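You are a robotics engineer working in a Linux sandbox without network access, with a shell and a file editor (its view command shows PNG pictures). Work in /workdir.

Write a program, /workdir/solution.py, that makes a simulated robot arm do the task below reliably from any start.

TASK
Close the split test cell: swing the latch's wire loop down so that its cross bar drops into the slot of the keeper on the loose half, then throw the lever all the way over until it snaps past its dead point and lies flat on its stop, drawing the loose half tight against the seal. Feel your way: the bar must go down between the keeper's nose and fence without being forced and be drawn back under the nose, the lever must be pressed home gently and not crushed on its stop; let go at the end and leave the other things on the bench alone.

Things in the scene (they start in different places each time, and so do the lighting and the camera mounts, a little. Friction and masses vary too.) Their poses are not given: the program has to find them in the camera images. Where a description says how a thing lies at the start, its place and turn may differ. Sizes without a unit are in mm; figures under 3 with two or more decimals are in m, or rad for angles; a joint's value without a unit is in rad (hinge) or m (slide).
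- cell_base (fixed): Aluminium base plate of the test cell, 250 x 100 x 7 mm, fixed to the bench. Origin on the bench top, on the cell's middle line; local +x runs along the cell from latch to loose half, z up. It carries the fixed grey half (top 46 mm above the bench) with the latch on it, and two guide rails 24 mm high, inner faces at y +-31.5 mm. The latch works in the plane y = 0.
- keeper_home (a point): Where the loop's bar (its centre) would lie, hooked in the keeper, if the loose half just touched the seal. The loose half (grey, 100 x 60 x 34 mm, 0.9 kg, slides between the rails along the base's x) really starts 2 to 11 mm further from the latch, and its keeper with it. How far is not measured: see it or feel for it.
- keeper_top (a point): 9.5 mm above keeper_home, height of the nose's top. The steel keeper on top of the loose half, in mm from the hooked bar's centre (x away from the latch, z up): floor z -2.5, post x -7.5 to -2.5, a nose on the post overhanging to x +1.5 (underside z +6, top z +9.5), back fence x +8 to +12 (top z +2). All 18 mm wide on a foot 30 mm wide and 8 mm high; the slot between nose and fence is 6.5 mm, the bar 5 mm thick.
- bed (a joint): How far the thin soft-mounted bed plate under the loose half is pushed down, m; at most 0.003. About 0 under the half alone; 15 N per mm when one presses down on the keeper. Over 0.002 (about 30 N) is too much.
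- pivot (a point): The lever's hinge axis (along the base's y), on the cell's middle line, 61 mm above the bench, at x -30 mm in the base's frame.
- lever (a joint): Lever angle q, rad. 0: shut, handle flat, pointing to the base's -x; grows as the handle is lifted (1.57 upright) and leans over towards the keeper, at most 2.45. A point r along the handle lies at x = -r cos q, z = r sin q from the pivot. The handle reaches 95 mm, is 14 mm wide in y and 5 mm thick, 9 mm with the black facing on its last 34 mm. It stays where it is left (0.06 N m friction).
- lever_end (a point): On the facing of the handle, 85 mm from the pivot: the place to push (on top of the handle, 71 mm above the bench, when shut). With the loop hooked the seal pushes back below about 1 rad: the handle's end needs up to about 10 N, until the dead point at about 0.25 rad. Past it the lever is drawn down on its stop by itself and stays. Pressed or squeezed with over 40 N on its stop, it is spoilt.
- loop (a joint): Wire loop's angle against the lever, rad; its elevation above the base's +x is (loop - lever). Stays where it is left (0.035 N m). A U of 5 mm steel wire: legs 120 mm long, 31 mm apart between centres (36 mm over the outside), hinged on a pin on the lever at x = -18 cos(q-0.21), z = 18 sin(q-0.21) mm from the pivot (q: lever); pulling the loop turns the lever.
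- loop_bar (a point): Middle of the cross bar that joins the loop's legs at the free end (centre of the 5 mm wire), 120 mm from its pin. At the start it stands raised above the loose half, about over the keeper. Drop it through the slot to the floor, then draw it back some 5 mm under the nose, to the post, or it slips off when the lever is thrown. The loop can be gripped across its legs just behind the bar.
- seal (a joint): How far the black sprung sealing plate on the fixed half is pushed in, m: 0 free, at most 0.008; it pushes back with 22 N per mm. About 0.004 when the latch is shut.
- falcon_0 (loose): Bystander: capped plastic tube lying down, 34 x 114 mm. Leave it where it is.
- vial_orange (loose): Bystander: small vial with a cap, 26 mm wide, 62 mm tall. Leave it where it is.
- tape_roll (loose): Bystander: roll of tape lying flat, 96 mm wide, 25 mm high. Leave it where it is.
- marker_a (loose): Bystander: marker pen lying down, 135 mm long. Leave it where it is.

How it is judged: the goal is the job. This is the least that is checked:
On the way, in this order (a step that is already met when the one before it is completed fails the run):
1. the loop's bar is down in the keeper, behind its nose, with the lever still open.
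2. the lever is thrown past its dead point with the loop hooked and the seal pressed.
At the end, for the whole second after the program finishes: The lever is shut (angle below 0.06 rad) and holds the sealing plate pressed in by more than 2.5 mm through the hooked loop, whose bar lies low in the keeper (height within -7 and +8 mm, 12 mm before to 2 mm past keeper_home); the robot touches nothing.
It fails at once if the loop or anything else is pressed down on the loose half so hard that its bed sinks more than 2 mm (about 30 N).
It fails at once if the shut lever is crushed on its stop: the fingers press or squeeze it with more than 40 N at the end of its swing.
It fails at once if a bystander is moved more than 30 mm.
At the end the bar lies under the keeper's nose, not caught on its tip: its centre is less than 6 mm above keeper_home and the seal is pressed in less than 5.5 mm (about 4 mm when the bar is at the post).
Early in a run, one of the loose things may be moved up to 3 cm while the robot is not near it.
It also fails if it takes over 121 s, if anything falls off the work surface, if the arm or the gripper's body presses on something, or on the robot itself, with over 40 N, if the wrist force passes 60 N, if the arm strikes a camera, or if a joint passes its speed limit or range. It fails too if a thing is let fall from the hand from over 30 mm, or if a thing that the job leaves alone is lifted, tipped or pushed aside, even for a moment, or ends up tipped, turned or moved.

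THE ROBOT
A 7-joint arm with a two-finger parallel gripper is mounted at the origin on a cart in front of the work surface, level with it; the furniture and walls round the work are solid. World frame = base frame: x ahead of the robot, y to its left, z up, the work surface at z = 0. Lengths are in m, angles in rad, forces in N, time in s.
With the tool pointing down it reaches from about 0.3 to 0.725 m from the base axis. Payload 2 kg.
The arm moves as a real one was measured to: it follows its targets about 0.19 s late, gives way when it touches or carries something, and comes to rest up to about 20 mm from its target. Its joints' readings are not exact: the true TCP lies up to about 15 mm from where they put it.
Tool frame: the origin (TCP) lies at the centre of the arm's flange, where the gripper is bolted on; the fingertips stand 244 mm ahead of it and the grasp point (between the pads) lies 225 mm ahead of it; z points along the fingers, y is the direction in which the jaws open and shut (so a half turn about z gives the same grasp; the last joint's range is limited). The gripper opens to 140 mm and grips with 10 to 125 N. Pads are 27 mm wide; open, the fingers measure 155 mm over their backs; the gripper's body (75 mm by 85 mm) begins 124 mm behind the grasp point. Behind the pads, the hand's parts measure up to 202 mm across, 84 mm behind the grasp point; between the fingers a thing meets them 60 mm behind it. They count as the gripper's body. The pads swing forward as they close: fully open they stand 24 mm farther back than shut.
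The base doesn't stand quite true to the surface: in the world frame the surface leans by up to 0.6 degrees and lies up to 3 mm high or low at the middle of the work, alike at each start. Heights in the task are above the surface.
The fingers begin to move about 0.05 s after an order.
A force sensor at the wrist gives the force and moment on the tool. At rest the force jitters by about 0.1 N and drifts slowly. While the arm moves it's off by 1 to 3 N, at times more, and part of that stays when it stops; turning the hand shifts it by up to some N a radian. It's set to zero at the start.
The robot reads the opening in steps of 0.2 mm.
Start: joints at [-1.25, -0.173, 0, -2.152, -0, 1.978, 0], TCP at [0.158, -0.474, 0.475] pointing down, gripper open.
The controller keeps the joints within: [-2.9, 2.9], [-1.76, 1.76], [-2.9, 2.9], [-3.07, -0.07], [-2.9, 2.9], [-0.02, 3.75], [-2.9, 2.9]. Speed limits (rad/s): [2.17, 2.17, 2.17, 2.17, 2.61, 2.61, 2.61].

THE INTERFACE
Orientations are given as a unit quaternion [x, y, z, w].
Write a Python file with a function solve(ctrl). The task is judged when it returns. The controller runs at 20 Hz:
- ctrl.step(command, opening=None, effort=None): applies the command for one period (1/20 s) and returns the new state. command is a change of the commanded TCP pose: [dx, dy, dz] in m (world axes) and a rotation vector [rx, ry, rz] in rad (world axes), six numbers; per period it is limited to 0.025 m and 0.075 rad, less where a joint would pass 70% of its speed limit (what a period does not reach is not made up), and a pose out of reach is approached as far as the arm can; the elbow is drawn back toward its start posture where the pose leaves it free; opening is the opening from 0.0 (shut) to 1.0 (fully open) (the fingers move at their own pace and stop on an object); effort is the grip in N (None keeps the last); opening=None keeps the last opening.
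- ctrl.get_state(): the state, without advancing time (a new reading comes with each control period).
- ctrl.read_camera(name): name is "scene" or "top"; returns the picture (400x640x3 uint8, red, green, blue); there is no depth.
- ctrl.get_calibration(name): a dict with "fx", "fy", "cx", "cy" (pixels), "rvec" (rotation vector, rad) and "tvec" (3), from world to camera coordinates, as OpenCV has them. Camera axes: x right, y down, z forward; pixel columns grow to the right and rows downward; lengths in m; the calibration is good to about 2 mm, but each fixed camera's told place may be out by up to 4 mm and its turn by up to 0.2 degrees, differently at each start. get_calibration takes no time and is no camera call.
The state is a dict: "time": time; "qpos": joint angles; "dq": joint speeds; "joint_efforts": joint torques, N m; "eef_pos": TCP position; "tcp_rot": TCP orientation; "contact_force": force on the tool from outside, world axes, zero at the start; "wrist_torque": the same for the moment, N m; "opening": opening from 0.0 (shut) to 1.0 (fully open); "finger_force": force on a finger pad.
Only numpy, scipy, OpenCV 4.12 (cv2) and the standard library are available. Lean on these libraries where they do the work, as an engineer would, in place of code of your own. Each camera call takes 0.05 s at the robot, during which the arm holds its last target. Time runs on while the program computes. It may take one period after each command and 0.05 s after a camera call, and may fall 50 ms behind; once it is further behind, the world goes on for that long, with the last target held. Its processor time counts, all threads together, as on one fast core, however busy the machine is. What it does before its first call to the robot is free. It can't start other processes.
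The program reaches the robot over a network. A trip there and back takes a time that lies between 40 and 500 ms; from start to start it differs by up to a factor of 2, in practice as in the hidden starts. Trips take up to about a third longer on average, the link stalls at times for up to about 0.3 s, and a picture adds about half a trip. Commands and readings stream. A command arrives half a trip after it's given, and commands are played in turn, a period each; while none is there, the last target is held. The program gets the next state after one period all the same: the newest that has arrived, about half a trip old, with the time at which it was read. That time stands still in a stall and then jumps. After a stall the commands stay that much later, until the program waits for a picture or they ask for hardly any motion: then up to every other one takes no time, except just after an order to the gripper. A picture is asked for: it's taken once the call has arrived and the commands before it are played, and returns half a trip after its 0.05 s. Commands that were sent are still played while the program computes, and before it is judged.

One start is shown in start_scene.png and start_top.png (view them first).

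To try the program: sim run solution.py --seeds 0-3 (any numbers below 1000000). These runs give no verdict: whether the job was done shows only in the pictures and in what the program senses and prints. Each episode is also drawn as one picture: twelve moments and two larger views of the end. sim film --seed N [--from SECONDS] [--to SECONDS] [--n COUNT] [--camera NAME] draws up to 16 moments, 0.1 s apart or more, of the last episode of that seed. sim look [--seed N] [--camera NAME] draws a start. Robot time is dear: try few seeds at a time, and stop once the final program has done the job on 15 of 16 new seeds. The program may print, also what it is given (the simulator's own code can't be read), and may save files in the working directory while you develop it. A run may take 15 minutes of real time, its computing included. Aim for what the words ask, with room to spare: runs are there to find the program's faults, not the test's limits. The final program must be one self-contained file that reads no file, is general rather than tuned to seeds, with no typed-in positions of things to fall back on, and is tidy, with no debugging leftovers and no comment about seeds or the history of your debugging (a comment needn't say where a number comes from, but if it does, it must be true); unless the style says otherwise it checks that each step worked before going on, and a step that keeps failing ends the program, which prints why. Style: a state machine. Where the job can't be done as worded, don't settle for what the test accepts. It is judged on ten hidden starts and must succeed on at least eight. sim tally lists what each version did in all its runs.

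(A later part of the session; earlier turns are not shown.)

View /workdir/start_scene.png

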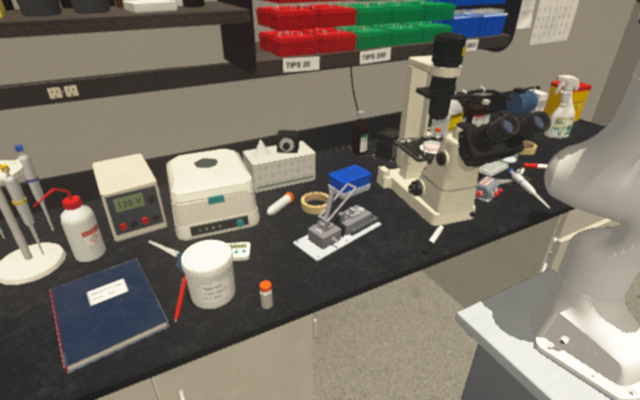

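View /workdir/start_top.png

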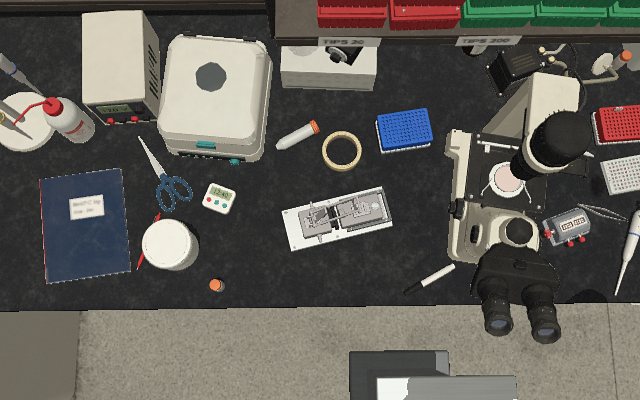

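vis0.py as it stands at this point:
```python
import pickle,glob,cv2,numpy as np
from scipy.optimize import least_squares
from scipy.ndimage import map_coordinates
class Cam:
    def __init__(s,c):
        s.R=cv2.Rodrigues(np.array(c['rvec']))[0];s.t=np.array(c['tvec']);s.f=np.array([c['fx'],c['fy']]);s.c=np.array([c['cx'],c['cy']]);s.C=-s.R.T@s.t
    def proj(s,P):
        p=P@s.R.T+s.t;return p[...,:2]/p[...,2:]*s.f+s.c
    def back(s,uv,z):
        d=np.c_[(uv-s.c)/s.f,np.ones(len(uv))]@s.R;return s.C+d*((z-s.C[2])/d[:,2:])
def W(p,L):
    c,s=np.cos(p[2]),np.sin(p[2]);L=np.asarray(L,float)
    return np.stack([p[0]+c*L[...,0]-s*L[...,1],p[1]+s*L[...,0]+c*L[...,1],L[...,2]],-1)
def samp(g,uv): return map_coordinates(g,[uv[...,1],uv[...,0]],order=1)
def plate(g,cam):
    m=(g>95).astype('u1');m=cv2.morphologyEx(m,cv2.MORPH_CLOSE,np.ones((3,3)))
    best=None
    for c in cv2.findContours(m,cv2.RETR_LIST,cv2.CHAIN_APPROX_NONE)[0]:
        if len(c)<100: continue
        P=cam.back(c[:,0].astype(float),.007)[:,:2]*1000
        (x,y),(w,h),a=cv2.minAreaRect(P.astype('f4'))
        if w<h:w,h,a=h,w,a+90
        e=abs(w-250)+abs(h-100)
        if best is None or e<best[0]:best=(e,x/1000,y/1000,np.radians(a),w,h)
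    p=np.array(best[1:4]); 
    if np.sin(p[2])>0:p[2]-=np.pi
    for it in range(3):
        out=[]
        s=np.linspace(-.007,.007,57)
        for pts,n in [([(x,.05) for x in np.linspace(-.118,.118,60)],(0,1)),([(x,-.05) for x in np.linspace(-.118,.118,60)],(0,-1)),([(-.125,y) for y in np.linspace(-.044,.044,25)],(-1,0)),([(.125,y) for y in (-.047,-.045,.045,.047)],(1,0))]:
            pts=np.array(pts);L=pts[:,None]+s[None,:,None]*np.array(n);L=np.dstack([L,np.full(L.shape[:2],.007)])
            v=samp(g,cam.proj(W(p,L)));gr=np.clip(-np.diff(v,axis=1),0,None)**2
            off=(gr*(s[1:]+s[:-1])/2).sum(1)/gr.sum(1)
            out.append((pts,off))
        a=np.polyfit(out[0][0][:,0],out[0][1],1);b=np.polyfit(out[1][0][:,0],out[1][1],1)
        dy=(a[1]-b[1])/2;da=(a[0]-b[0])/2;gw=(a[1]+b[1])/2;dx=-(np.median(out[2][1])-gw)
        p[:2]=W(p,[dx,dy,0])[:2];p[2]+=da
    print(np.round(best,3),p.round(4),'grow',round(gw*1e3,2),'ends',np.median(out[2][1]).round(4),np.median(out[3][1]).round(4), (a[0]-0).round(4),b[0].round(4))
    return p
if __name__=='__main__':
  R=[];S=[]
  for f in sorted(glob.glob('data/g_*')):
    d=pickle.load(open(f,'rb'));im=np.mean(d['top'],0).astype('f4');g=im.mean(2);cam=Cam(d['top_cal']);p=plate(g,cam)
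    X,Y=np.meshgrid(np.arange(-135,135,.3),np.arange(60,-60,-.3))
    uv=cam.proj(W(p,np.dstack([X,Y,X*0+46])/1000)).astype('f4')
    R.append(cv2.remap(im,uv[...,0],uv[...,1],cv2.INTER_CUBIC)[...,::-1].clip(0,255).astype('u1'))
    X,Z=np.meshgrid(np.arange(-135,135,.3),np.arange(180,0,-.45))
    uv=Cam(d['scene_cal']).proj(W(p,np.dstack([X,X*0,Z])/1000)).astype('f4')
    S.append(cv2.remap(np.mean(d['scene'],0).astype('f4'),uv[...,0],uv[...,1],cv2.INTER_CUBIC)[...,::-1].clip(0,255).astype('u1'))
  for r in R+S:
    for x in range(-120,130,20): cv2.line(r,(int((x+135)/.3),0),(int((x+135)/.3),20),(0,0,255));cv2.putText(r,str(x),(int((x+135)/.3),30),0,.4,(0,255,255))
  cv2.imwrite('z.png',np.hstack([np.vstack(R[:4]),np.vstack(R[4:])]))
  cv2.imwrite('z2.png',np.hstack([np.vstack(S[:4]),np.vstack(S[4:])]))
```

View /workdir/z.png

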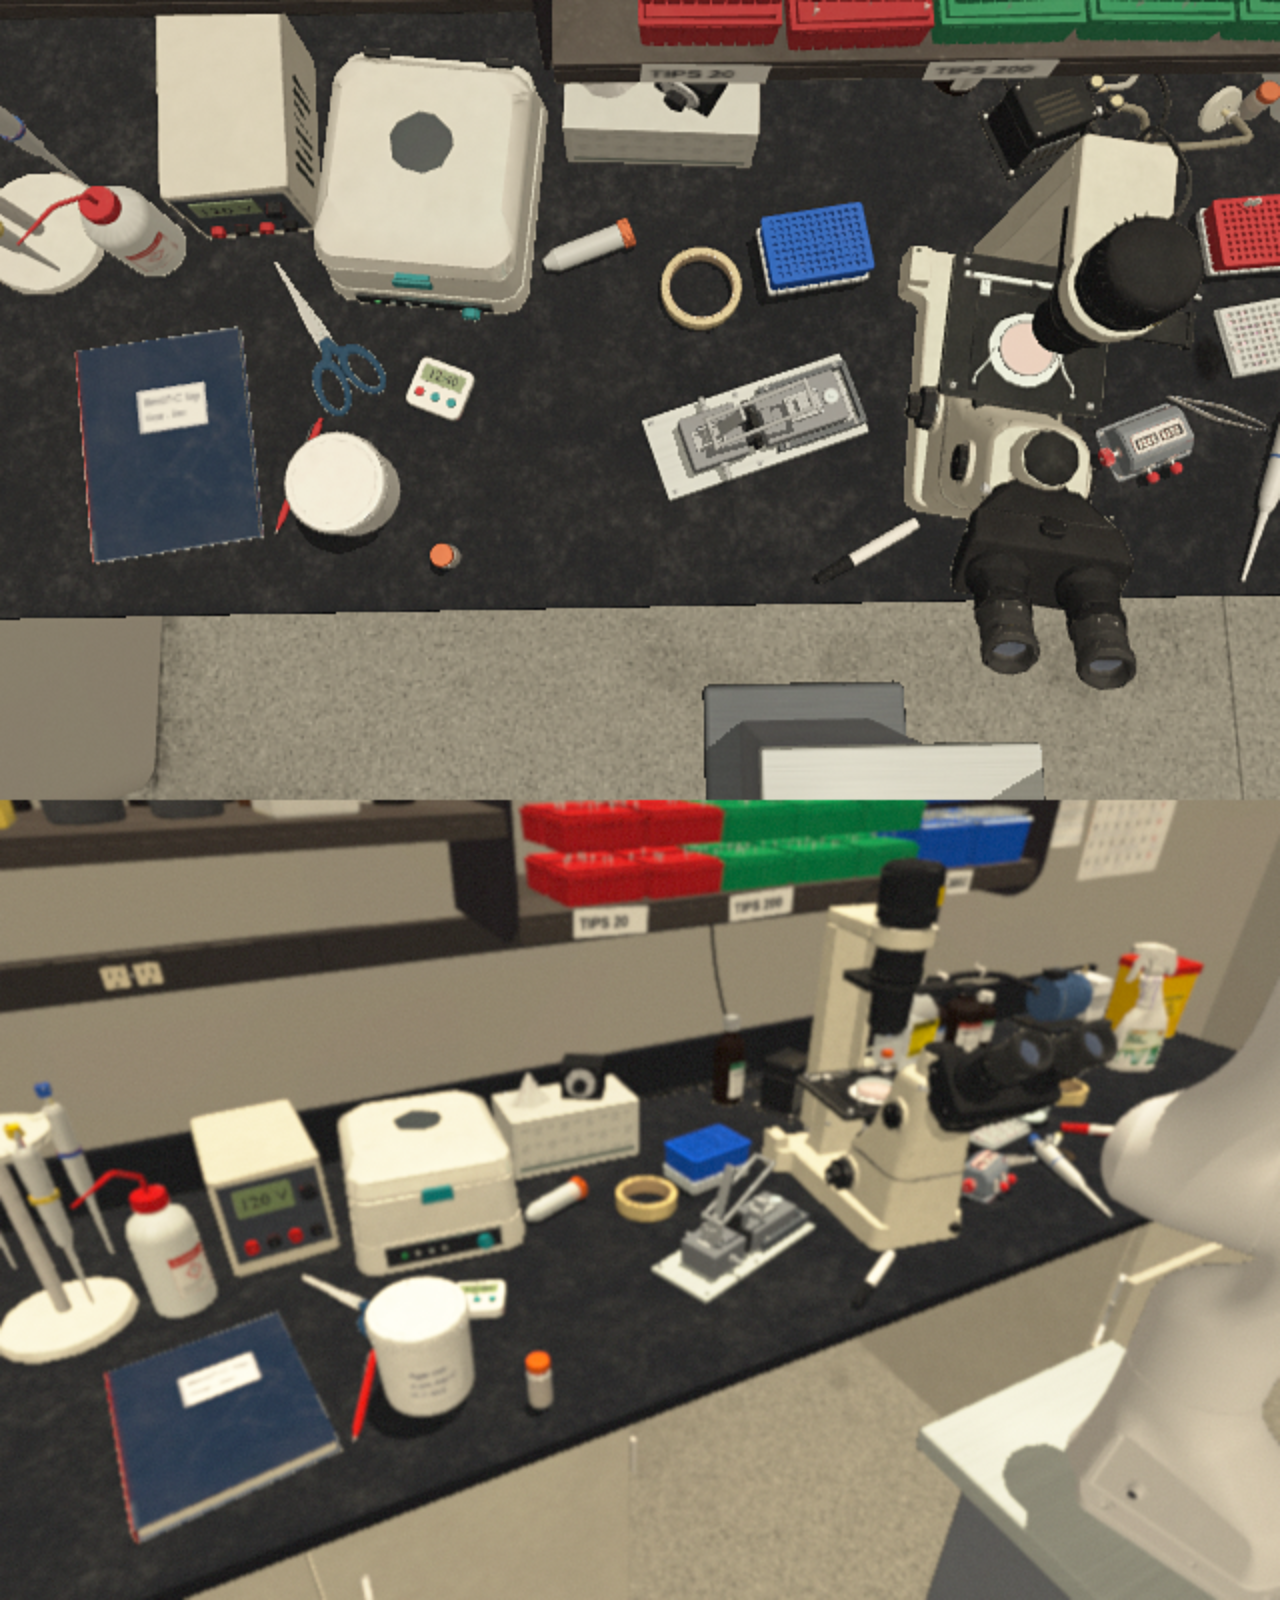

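```bash
cd /workdir; python3 -c "
from vis0 import *
d=pickle.load(open(sorted(glob.glob('data/g_*'))[0],'rb'))
A,B=Cam(d['top_cal']),Cam(d['scene_cal'])
def P(c): return np.array([[c.f[0],0,c.c[0]],[0,c.f[1],c.c[1]],[0,0,1]])@np.c_[c.R,c.t]
for n,a,b in [('eyeL',(1010,652),(1028,1052)),('eyeR',(1106,668),(1095,1045)),('lamp',(1150,270),(912,865)),('foot',(910,505),(880,1235)),('cam',(678,98),(580,1082)),('shelf',(552,62),(520,922)),('port',(1052,458),(935,1048))]:
    X=cv2.triangulatePoints(P(A),P(B),np.array(a)/2.,np.array([b[0],b[1]-800])/2.);print(n,(X[:3,0]/X[3]).round(3))
"
```

```text
eyeL [ 0.263 -0.019  0.355]
eyeR [ 0.247 -0.101  0.353]
lamp [ 0.559 -0.11   0.492]
foot [ 0.416 -0.013  0.031]
cam [0.864 0.244 0.146]
shelf [0.77  0.362 0.432]
port [ 0.439 -0.089  0.287]
```

```bash
cd /workdir; cat > exp1.py <<'E'
import sys; sys.path.insert(0,'/workdir')
import numpy as np, pickle
from scipy.spatial.transform import Rotation as Ro
exec(open('/workdir/vis0.py').read().split("if __name__")[0])
def solve(ctrl):
    log=[];pics=[]
    cam=Cam(ctrl.get_calibration('top'));g=ctrl.read_camera('top').mean(2);p=plate(g,cam)
    s=ctrl.get_state()
    P=np.array([0.158,-0.474,0.475]);R=Ro.from_quat([0.81096,-0.58509,0,0]);tag=['']
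    def step(Pn,Rn,op=None):
        nonlocal P,R
        s=ctrl.step(np.r_[Pn-P,(Rn*R.inv()).as_rotvec()],op,20 if op is not None else None);P,R=Pn.copy(),Rn
        log.append((tag[0],P.copy(),R.as_quat(),s));return s
    def down(y): return Ro.from_euler('z',y)*Ro.from_euler('x',np.pi)
    def line(Pn,T,op=None):
        P0=P.copy();n=int(T*20)
        for i in range(1,n+1):
            u=i/n;u=u*u*(3-2*u);step(P0+(Pn-P0)*u,R,op)
    def hold(T):
        for i in range(int(T*20)):step(P,R)
    tag[0]='transit'
    a0=np.arctan2(P[1],P[0]);y0=-1.25;y1=p[2]+np.pi
    line(np.array([.38*np.cos(a0),.38*np.sin(a0),.72]),1.5,0.)
    T=W(p,[-.11,0,0]);a1=.55
    for i in range(1,61):
        u=i/60;u=u*u*(3-2*u);a=a0+(a1-a0)*u
        step(np.array([.38*np.cos(a),.38*np.sin(a),.72]),down(y0+(y1-y0)*u))
    line(np.array([T[0],T[1],.244+.20]),2)
    tag[0]='hold';hold(2)
    ex=np.array([np.cos(p[2]),np.sin(p[2]),0]);ey=np.array([-ex[1],ex[0],0]);ez=np.array([0,0,1.])
    for nm,e in (('x',ex),('y',ey),('z',ez)):
        tag[0]='ramp'+nm
        for v,n in ((.0005,50),(0,15),(-.0005,100),(0,15),(.0005,50),(0,15)):
            for i in range(n): step(P+e*v,R)
    line(W(p,[-.125,0,.244+.08]),2);hold(1)
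    pics.append([ctrl.read_camera(n) for n in('top','scene')])
    tag[0]='touchz';f0=ctrl.get_state()['contact_force']
    for i in range(250):
        s=step(P-ez*.0006,R)
        if s['contact_force'][2]-f0[2]>12:break
    hold(1)
    for i in range(60): step(P+ez*.0008,R)
    hold(1);tag[0]='touchx';f0=ctrl.get_state()['contact_force']
    for i in range(150):
        s=step(P+ex*.0006,R)
        if (s['contact_force']-f0)@ex<-12:break
    hold(1)
    pics.append([ctrl.read_camera(n) for n in('top','scene')])
    for i in range(60): step(P-ex*.0008,R)
    pickle.dump((p,log,pics),open('/workdir/data/e1.pkl','wb'))
E
sim run exp1.py --seeds 0 --film; python3 -c "import matplotlib"
```

```text
seed 0: ran (74.29 s)
  peaks (forces smoothed over 0.04 s; joint_speed as a share of its limit): {'wrist_N': 16.95, 'joint_speed': 0.29}
  printed:
    [6.4400e+00 5.4700e-01 2.0600e-01 1.2290e+00 2.4982e+02 1.0626e+02] [ 0.545   0.2061 -1.9134] grow 0.17 ends 0.0001 -0.0007 -0.0005 -0.0006
seed 0 drawn, picture: /workdir/pics/film_9_0.png
1 run
Traceback (most recent call last):
  File "<string>", line 1, in <module>
    import matplotlib
ModuleNotFoundError: No module named 'matplotlib'
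```

```bash
cd /workdir; cat > plot.py <<'E'
import numpy as np,cv2
def plot(t,panels,fn='z.png',Wd=1700,H=230,marks=()):
    out=[];cols=[(0,0,220),(0,150,0),(220,0,0),(0,140,200),(160,0,160),(100,100,100)]
    for name,Y in panels:
        Y=np.asarray(Y,float).reshape(len(t),-1);im=np.full((H,Wd,3),255,'u1');lo,hi=np.nanmin(Y),np.nanmax(Y)+1e-9
        fx=lambda x:(50+(x-t[0])/(t[-1]-t[0])*(Wd-60));fy=lambda y:H-15-(y-lo)/(hi-lo)*(H-30)
        st=10**np.floor(np.log10((hi-lo)/4));st*=[k for k in(1,2,5,10) if (hi-lo)/(st*k)<11][0]
        for y in np.arange(np.ceil(lo/st)*st,hi,st): cv2.line(im,(50,int(fy(y))),(Wd,int(fy(y))),(220,220,220));cv2.putText(im,'%g'%round(y,4),(2,int(fy(y))+4),0,.4,0)
        ts=1 if t[-1]-t[0]<45 else 5
        for x in np.arange(np.ceil(t[0]/ts)*ts,t[-1],ts): cv2.line(im,(int(fx(x)),0),(int(fx(x)),H),(225,225,225));cv2.putText(im,'%d'%x,(int(fx(x)),H-2),0,.4,0)
        for x,s in marks: cv2.line(im,(int(fx(x)),0),(int(fx(x)),H),(150,150,150));cv2.putText(im,s,(int(fx(x))+2,28),0,.4,0)
        for k in range(Y.shape[1]): cv2.polylines(im,[np.c_[fx(t),fy(Y[:,k])].astype('i4')],False,cols[k%6],1,cv2.LINE_AA)
        cv2.putText(im,name,(60,13),0,.5,0);out.append(im)
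    cv2.imwrite(fn,np.vstack(out))
E
cat > a1.py <<'E'
from plot import *;import pickle
from scipy.spatial.transform import Rotation as Ro
p,log,pics=pickle.load(open('data/e1.pkl','rb'))
C=Ro.from_euler('z',p[2]).as_matrix()
t=np.array([l[3]['time'] for l in log]);g=lambda k:np.array([l[3][k] for l in log])
Rc=Ro.from_quat([l[2] for l in log]);Rm=Ro.from_quat(g('tcp_rot'));Pc=np.array([l[1] for l in log])
tc=((Pc+Rc.apply([0,0,.244]))-[p[0],p[1],0])@C*1e3;tm=((g('eef_pos')+Rm.apply([0,0,.244]))-[p[0],p[1],0])@C*1e3
s=t>8
ref=tc[s][0]
plot(t[s],[('tip cmd/meas',np.c_[tc-ref,tm-ref][s].clip(-45,45)),('tip err',(tm-tc)[s].clip(-30,30)),('flange err',((g('eef_pos')-Pc)@C*1e3)[s].clip(-30,30)),('rot err deg',np.degrees((Rm*Rc.inv()).as_rotvec()@C)[s]),('F',(g('contact_force')@C)[s]),('q',(g('qpos')-g('qpos')[s][0])[s].clip(-.15,.15))])
print(g('qpos')[-1]);print(tm[-70],tm[np.argmax(g('contact_force')[:,2])])
cv2.imwrite('z2.png',np.vstack([np.hstack([cv2.resize(x[80:320,200:500,::-1],None,fx=3,fy=3,interpolation=cv2.INTER_CUBIC) for x in q]) for q in pics]))
E
python3 a1.py
```

View /workdir/z.png

View /workdir/z2.png

View /workdir/pics/film_9_0.png

```text
[ 4.76354338e-01  4.65423360e-01 -1.31160773e-03 -1.83292385e+00
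  2.15697706e-02  2.31947378e+00 -7.61714588e-01]
[-101.29582755    2.13551609   32.00890037] [-118.31368746    1.21134382   16.76750354]
```

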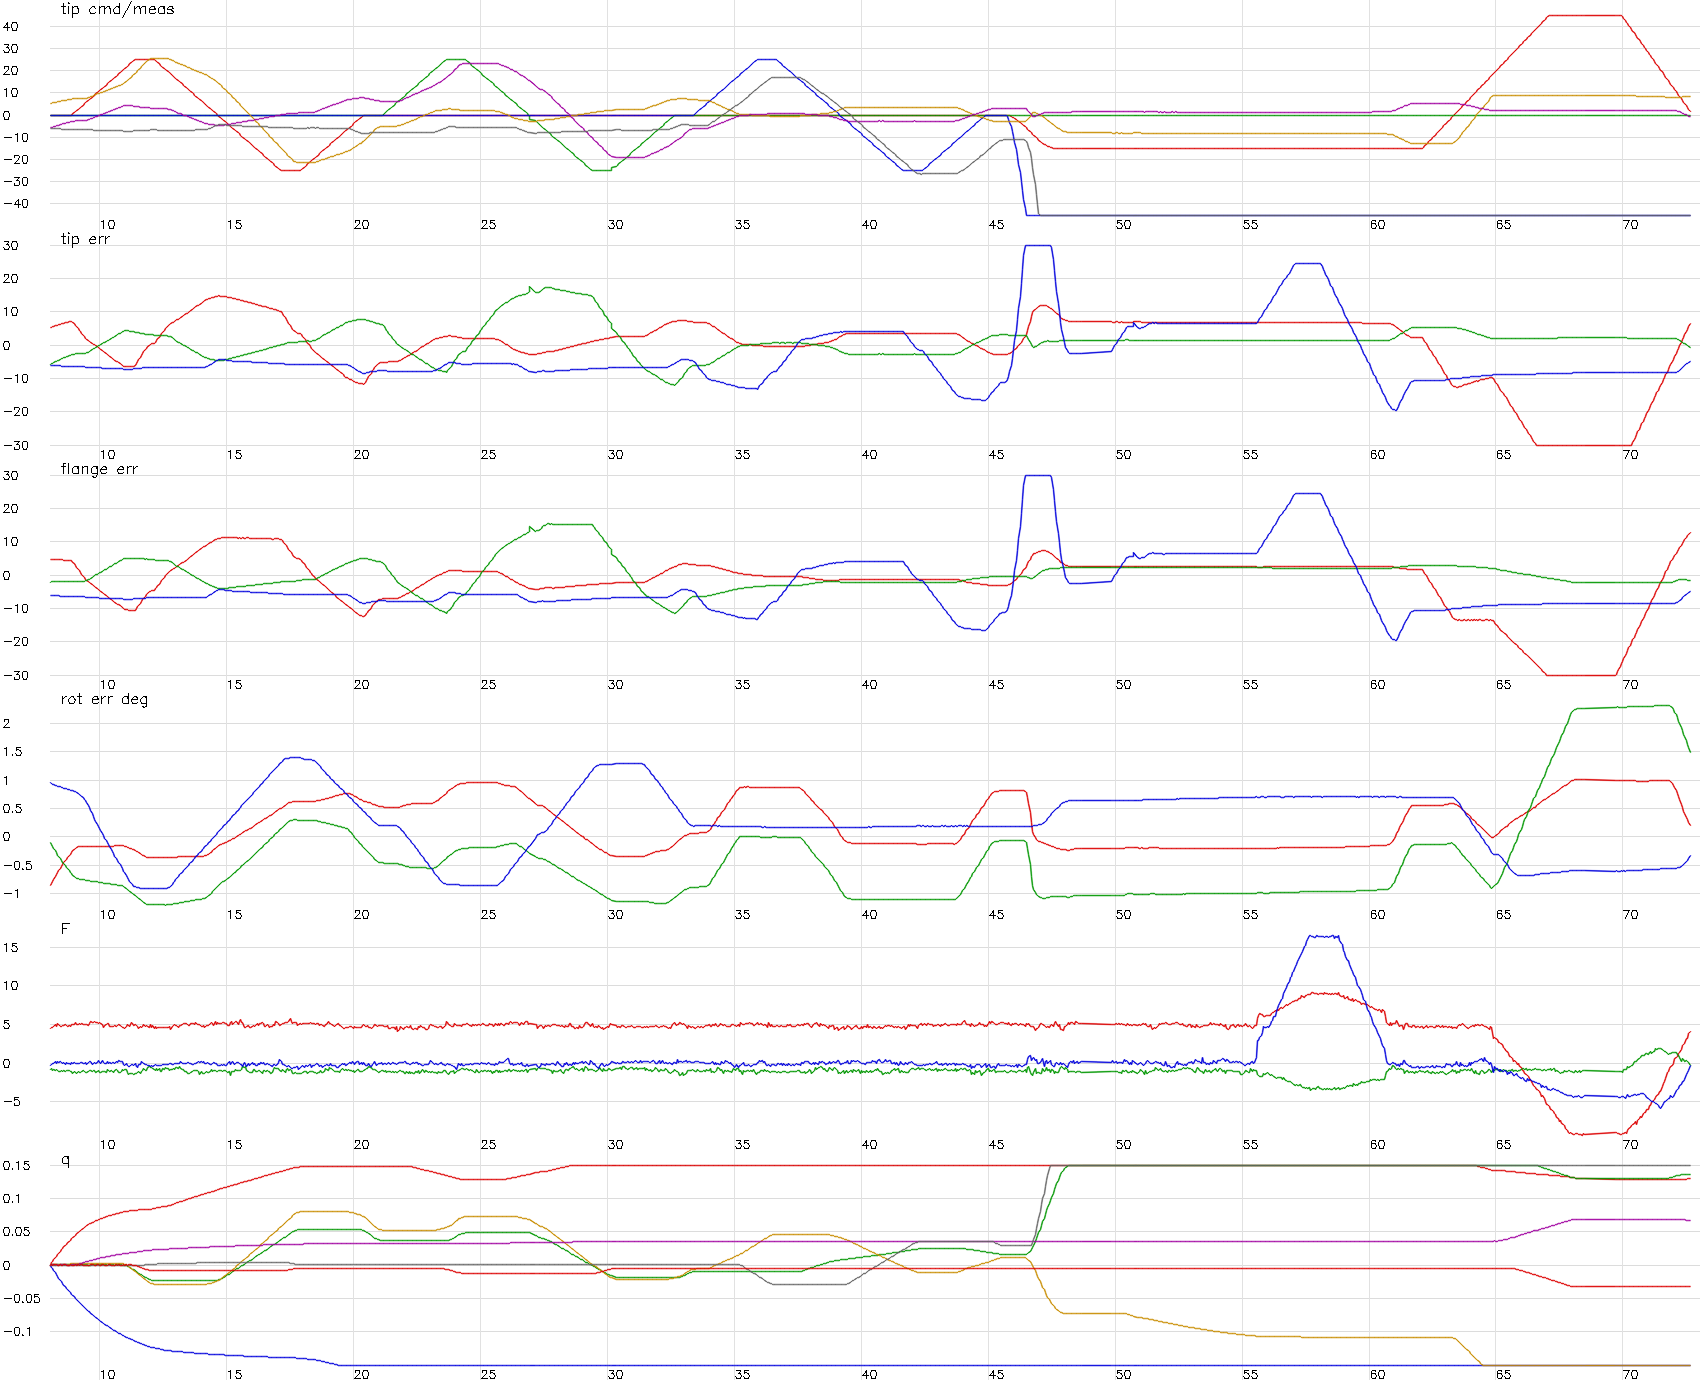

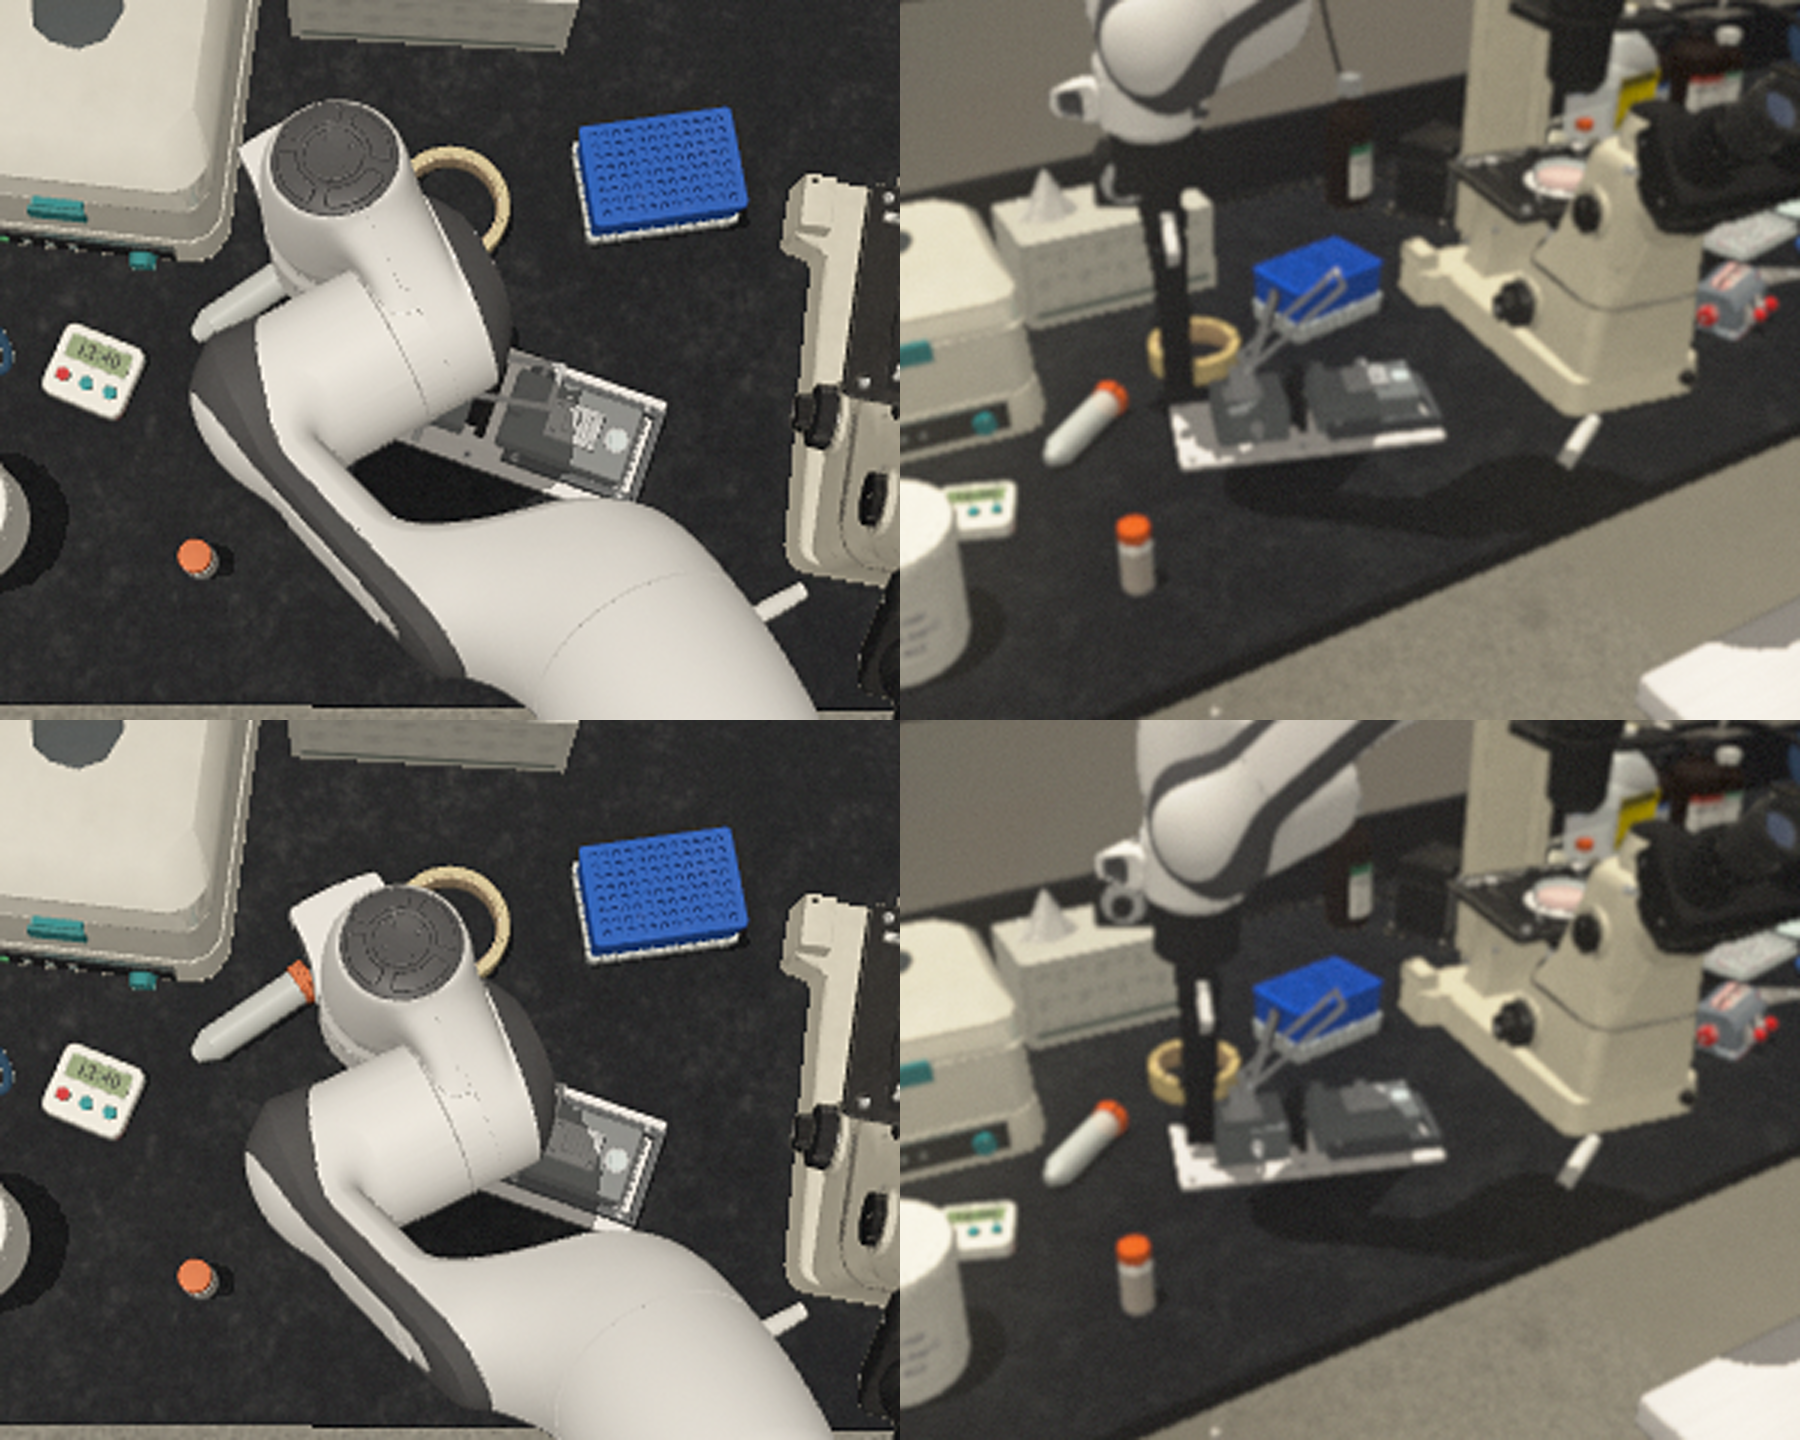

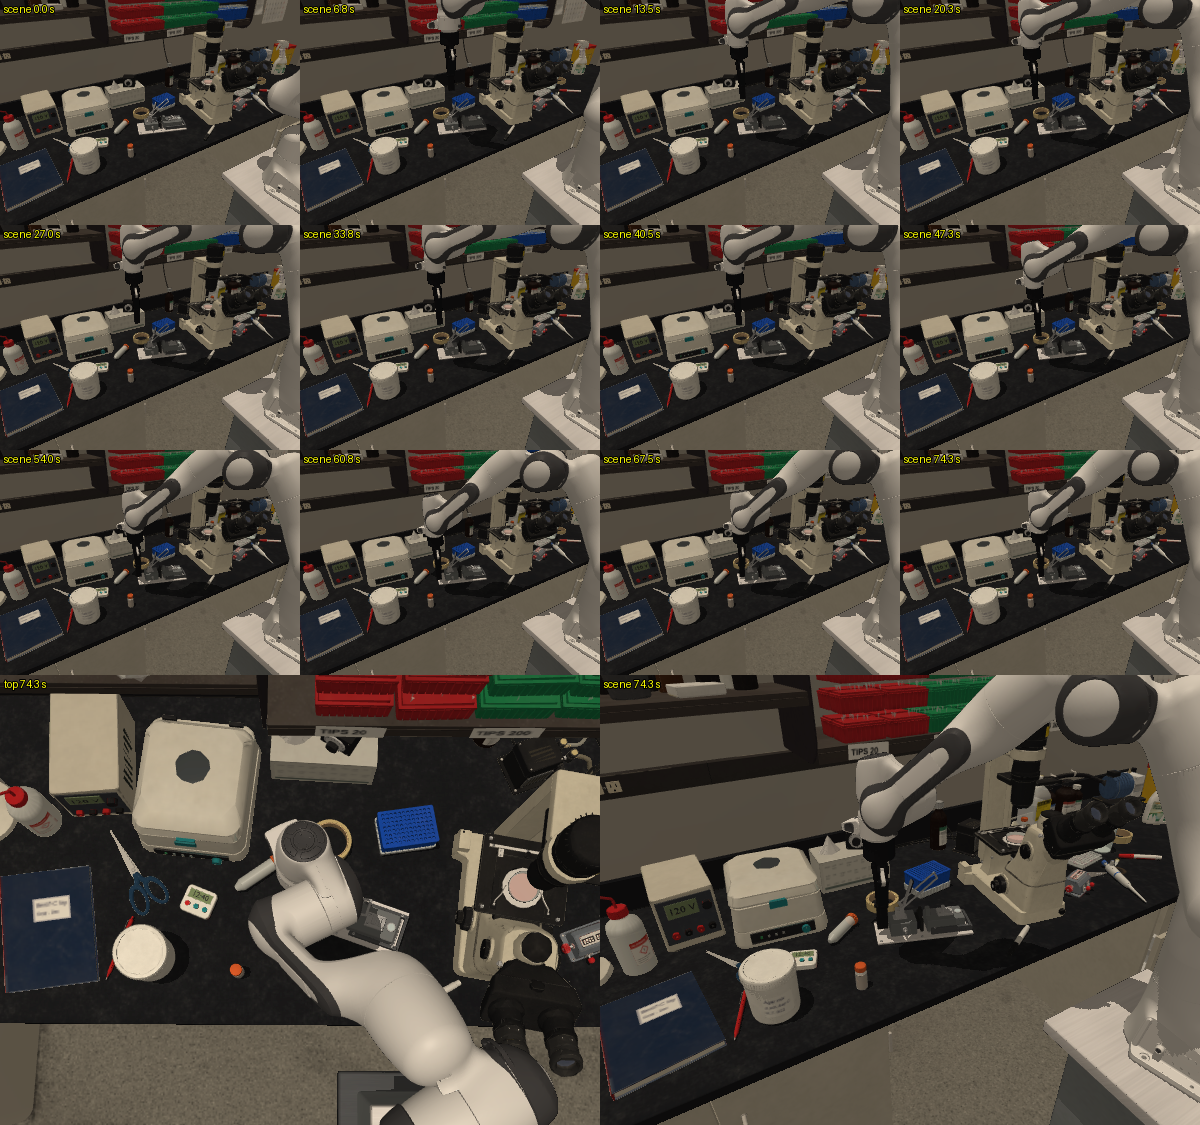

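```bash
cd /workdir; cat > kin.py <<'E'
import numpy as np
from scipy.spatial.transform import Rotation as Ro
DH=[(0,.333,0),(0,0,-np.pi/2),(0,.316,np.pi/2),(.0825,0,np.pi/2),(-.0825,.384,-np.pi/2),(0,0,np.pi/2),(.088,.107,np.pi/2)]
def fk(q):
    T=np.eye(4);Z=[];O=[]
    for (a,d,al),th in zip(DH,q):
        ca,sa,c,s=np.cos(al),np.sin(al),np.cos(th),np.sin(th)
        T=T@np.array([[c,-s,0,a],[s*ca,c*ca,-sa,-sa*d],[s*sa,c*sa,ca,ca*d],[0,0,0,1]]);Z.append(T[:3,2]);O.append(T[:3,3])
    Z=np.array(Z);J=np.vstack([np.cross(Z,T[:3,3]-np.array(O)).T,Z.T])
    return T,J
E
cat > a2.py <<'E'
from plot import *;import pickle
from kin import *
p,log,pics=pickle.load(open('data/e1.pkl','rb'))
t=np.array([l[3]['time'] for l in log]);g=lambda k:np.array([l[3][k] for l in log])
q=g('qpos')
for i in (0,300,1200):
    T,J=fk(q[i]);print(T[:3,3]-g('eef_pos')[i],(Ro.from_matrix(T[:3,:3]).inv()*Ro.from_quat(log[i][3]['tcp_rot'])).as_rotvec())
print(np.round(t[:30],3))
s=(t>8)&(t<46)
tau=g('joint_efforts')
plot(t[s],[('q%d'%(j+1),np.c_[(q[s,j]-q[s,j].mean())/np.ptp(q[s,j])*np.ptp(tau[s,j]),tau[s,j]-tau[s,j].mean()]) for j in range(7)],H=190)
E
python3 a2.py
```

View /workdir/z.png

```text
[-3.83508387e-08  1.15663162e-07 -3.39997816e-05] [ 1.79739036e-15  4.74880552e-17 -2.25266718e-16]
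[-1.01788656e-07 -3.26303728e-07 -3.39982818e-05] [1.11889664e-15 1.31231831e-15 1.05611456e-16]
[ 2.34827041e-07 -2.16036015e-07 -3.39985027e-05] [1.21430643e-15 1.06967386e-15 6.68458073e-16]
[0.45  0.508 0.558 0.608 0.65  0.708 0.758 0.8   0.858 0.9   0.95  1.008
 1.058 1.108 1.15  1.2   1.25  1.308 1.35  1.4   1.45  1.508 1.55  1.608
 1.658 1.7   1.758 1.8   1.85  1.908]
```

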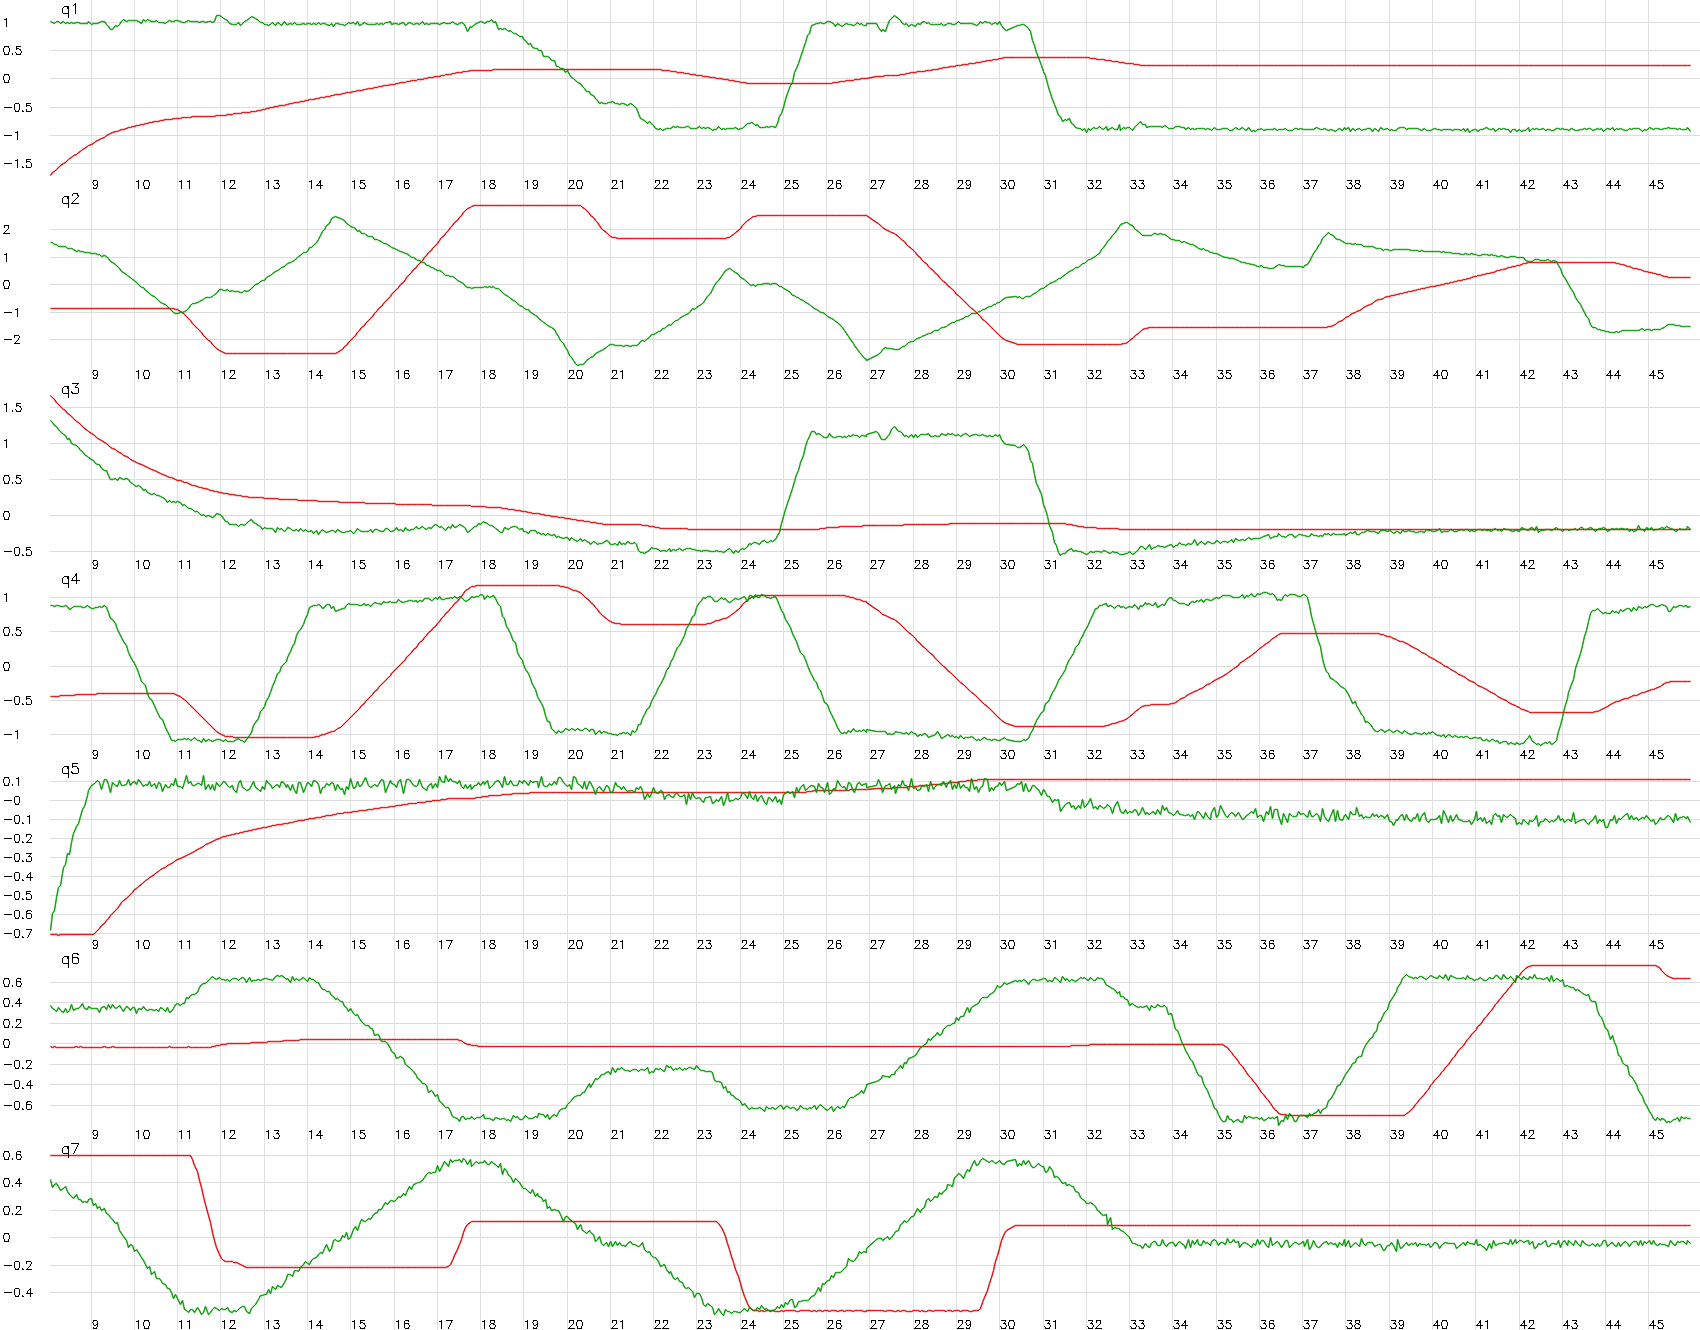

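```bash
cd /workdir; cat > a3.py <<'E'
from plot import *;import pickle
from kin import *
from scipy.optimize import least_squares
p,log,pics=pickle.load(open('data/e1.pkl','rb'))
t=np.array([l[3]['time'] for l in log]);g=lambda k:np.array([l[3][k] for l in log])
q=g('qpos');tau=g('joint_efforts');dq=g('dq')
def ik(P,Q,q):
    q=q.copy();q[2]=0;idx=[0,1,3,4,5,6]
    for _ in range(4):
        T,J=fk(q);e=np.r_[P-T[:3,3],(Ro.from_quat(Q)*Ro.from_matrix(T[:3,:3]).inv()).as_rotvec()];q[idx]+=np.linalg.solve(J[:,idx],e)
    return q
qd=np.array([ik(l[1],l[2],x) for l,x in zip(log,q)]);J=np.array([fk(x)[1] for x in q])
n=np.arange(len(t))
print([(i,round(t[i]-i*.05,2)) for i in range(0,len(t),50)])
for lo,hi in ((31,45.5),(19,26.5),(51.5,68)):
  s=(t>lo)&(t<hi);best=None
  for lag in np.arange(3,14,1.):
    e=np.array([np.interp(n-lag,n,qd[:,j]) for j in range(7)]).T-q
    A=[];b=[];N=s.sum()
    ex=np.einsum('nij,nj->ni',J,e);vx=np.einsum('nij,nj->ni',J,dq)
    rows=np.zeros((N,7,7+2+7+2+7*4))
    for j in range(7):
        rows[:,j,j]=e[s,j];rows[:,j,9+j]=-dq[s,j];rows[:,j,18+4*j]=1;rows[:,j,19+4*j:22+4*j]=(q[s]-q[s].mean(0))[:,[1,3,5]]*(j in(1,3,5))
    rows[:,:,7]=np.einsum('nij,ni->nj',J[s,:3],ex[s,:3]);rows[:,:,8]=np.einsum('nij,ni->nj',J[s,3:],ex[s,3:])
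    rows[:,:,16]=-np.einsum('nij,ni->nj',J[s,:3],vx[s,:3]);rows[:,:,17]=-np.einsum('nij,ni->nj',J[s,3:],vx[s,3:])
    A=rows.reshape(N*7,-1);x=np.linalg.lstsq(A,tau[s].ravel(),rcond=None)[0];r=(A@x-tau[s].ravel()).std()
    if best is None or r<best[0]:best=(r,lag,x)
  np.set_printoptions(suppress=True,precision=1);print(best[:2],best[2][:18])
s=t>8
e=np.array([np.interp(n-8,n,qd[:,j]) for j in range(7)]).T-q
plot(t[s],[('q%d'%(j+1),np.c_[e[s,j].clip(-.04,.04),(dq[s,j]/3).clip(-.01,.01)]) for j in range(7)],H=190)
E
python3 a3.py
```

View /workdir/z.png

```text
[(0, np.float64(0.45)), (50, np.float64(0.45)), (100, np.float64(0.45)), (150, np.float64(0.45)), (200, np.float64(0.46)), (250, np.float64(0.45)), (300, np.float64(0.46)), (350, np.float64(0.45)), (400, np.float64(0.46)), (450, np.float64(0.45)), (500, np.float64(0.46)), (550, np.float64(0.46)), (600, np.float64(0.45)), (650, np.float64(0.45)), (700, np.float64(0.45)), (750, np.float64(0.46)), (800, np.float64(0.46)), (850, np.float64(0.45)), (900, np.float64(0.46)), (950, np.float64(0.46)), (1000, np.float64(1.59)), (1050, np.float64(1.59)), (1100, np.float64(1.6)), (1150, np.float64(1.59)), (1200, np.float64(1.59)), (1250, np.float64(1.59)), (1300, np.float64(1.6)), (1350, np.float64(2.73))]
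(np.float64(0.042062477157742396), np.float64(9.0)) [   8.9   31.4   43.9   26.  -210.6   26.6   23.6  377.3    0.7   11.4
    6.7   -4.5    6.3   -0.2    2.4    0.    13.4   -0. ]
(np.float64(0.03870185326418664), np.float64(9.0)) [ 18.   29.6  35.   24.2 220.   27.   17.5 427.3   6.7  10.9   6.5  -0.1
   4.4   1.4   0.4   1.7  20.4  -1. ]
(np.float64(0.05646001814052957), np.float64(9.0)) [ 28.2  28.7 -31.5  20.5  35.4  25.6  12.4 402.1  13.   -2.7   9.4  -8.2
  -0.1   0.1   3.3   3.   42.1  -0.6]
```

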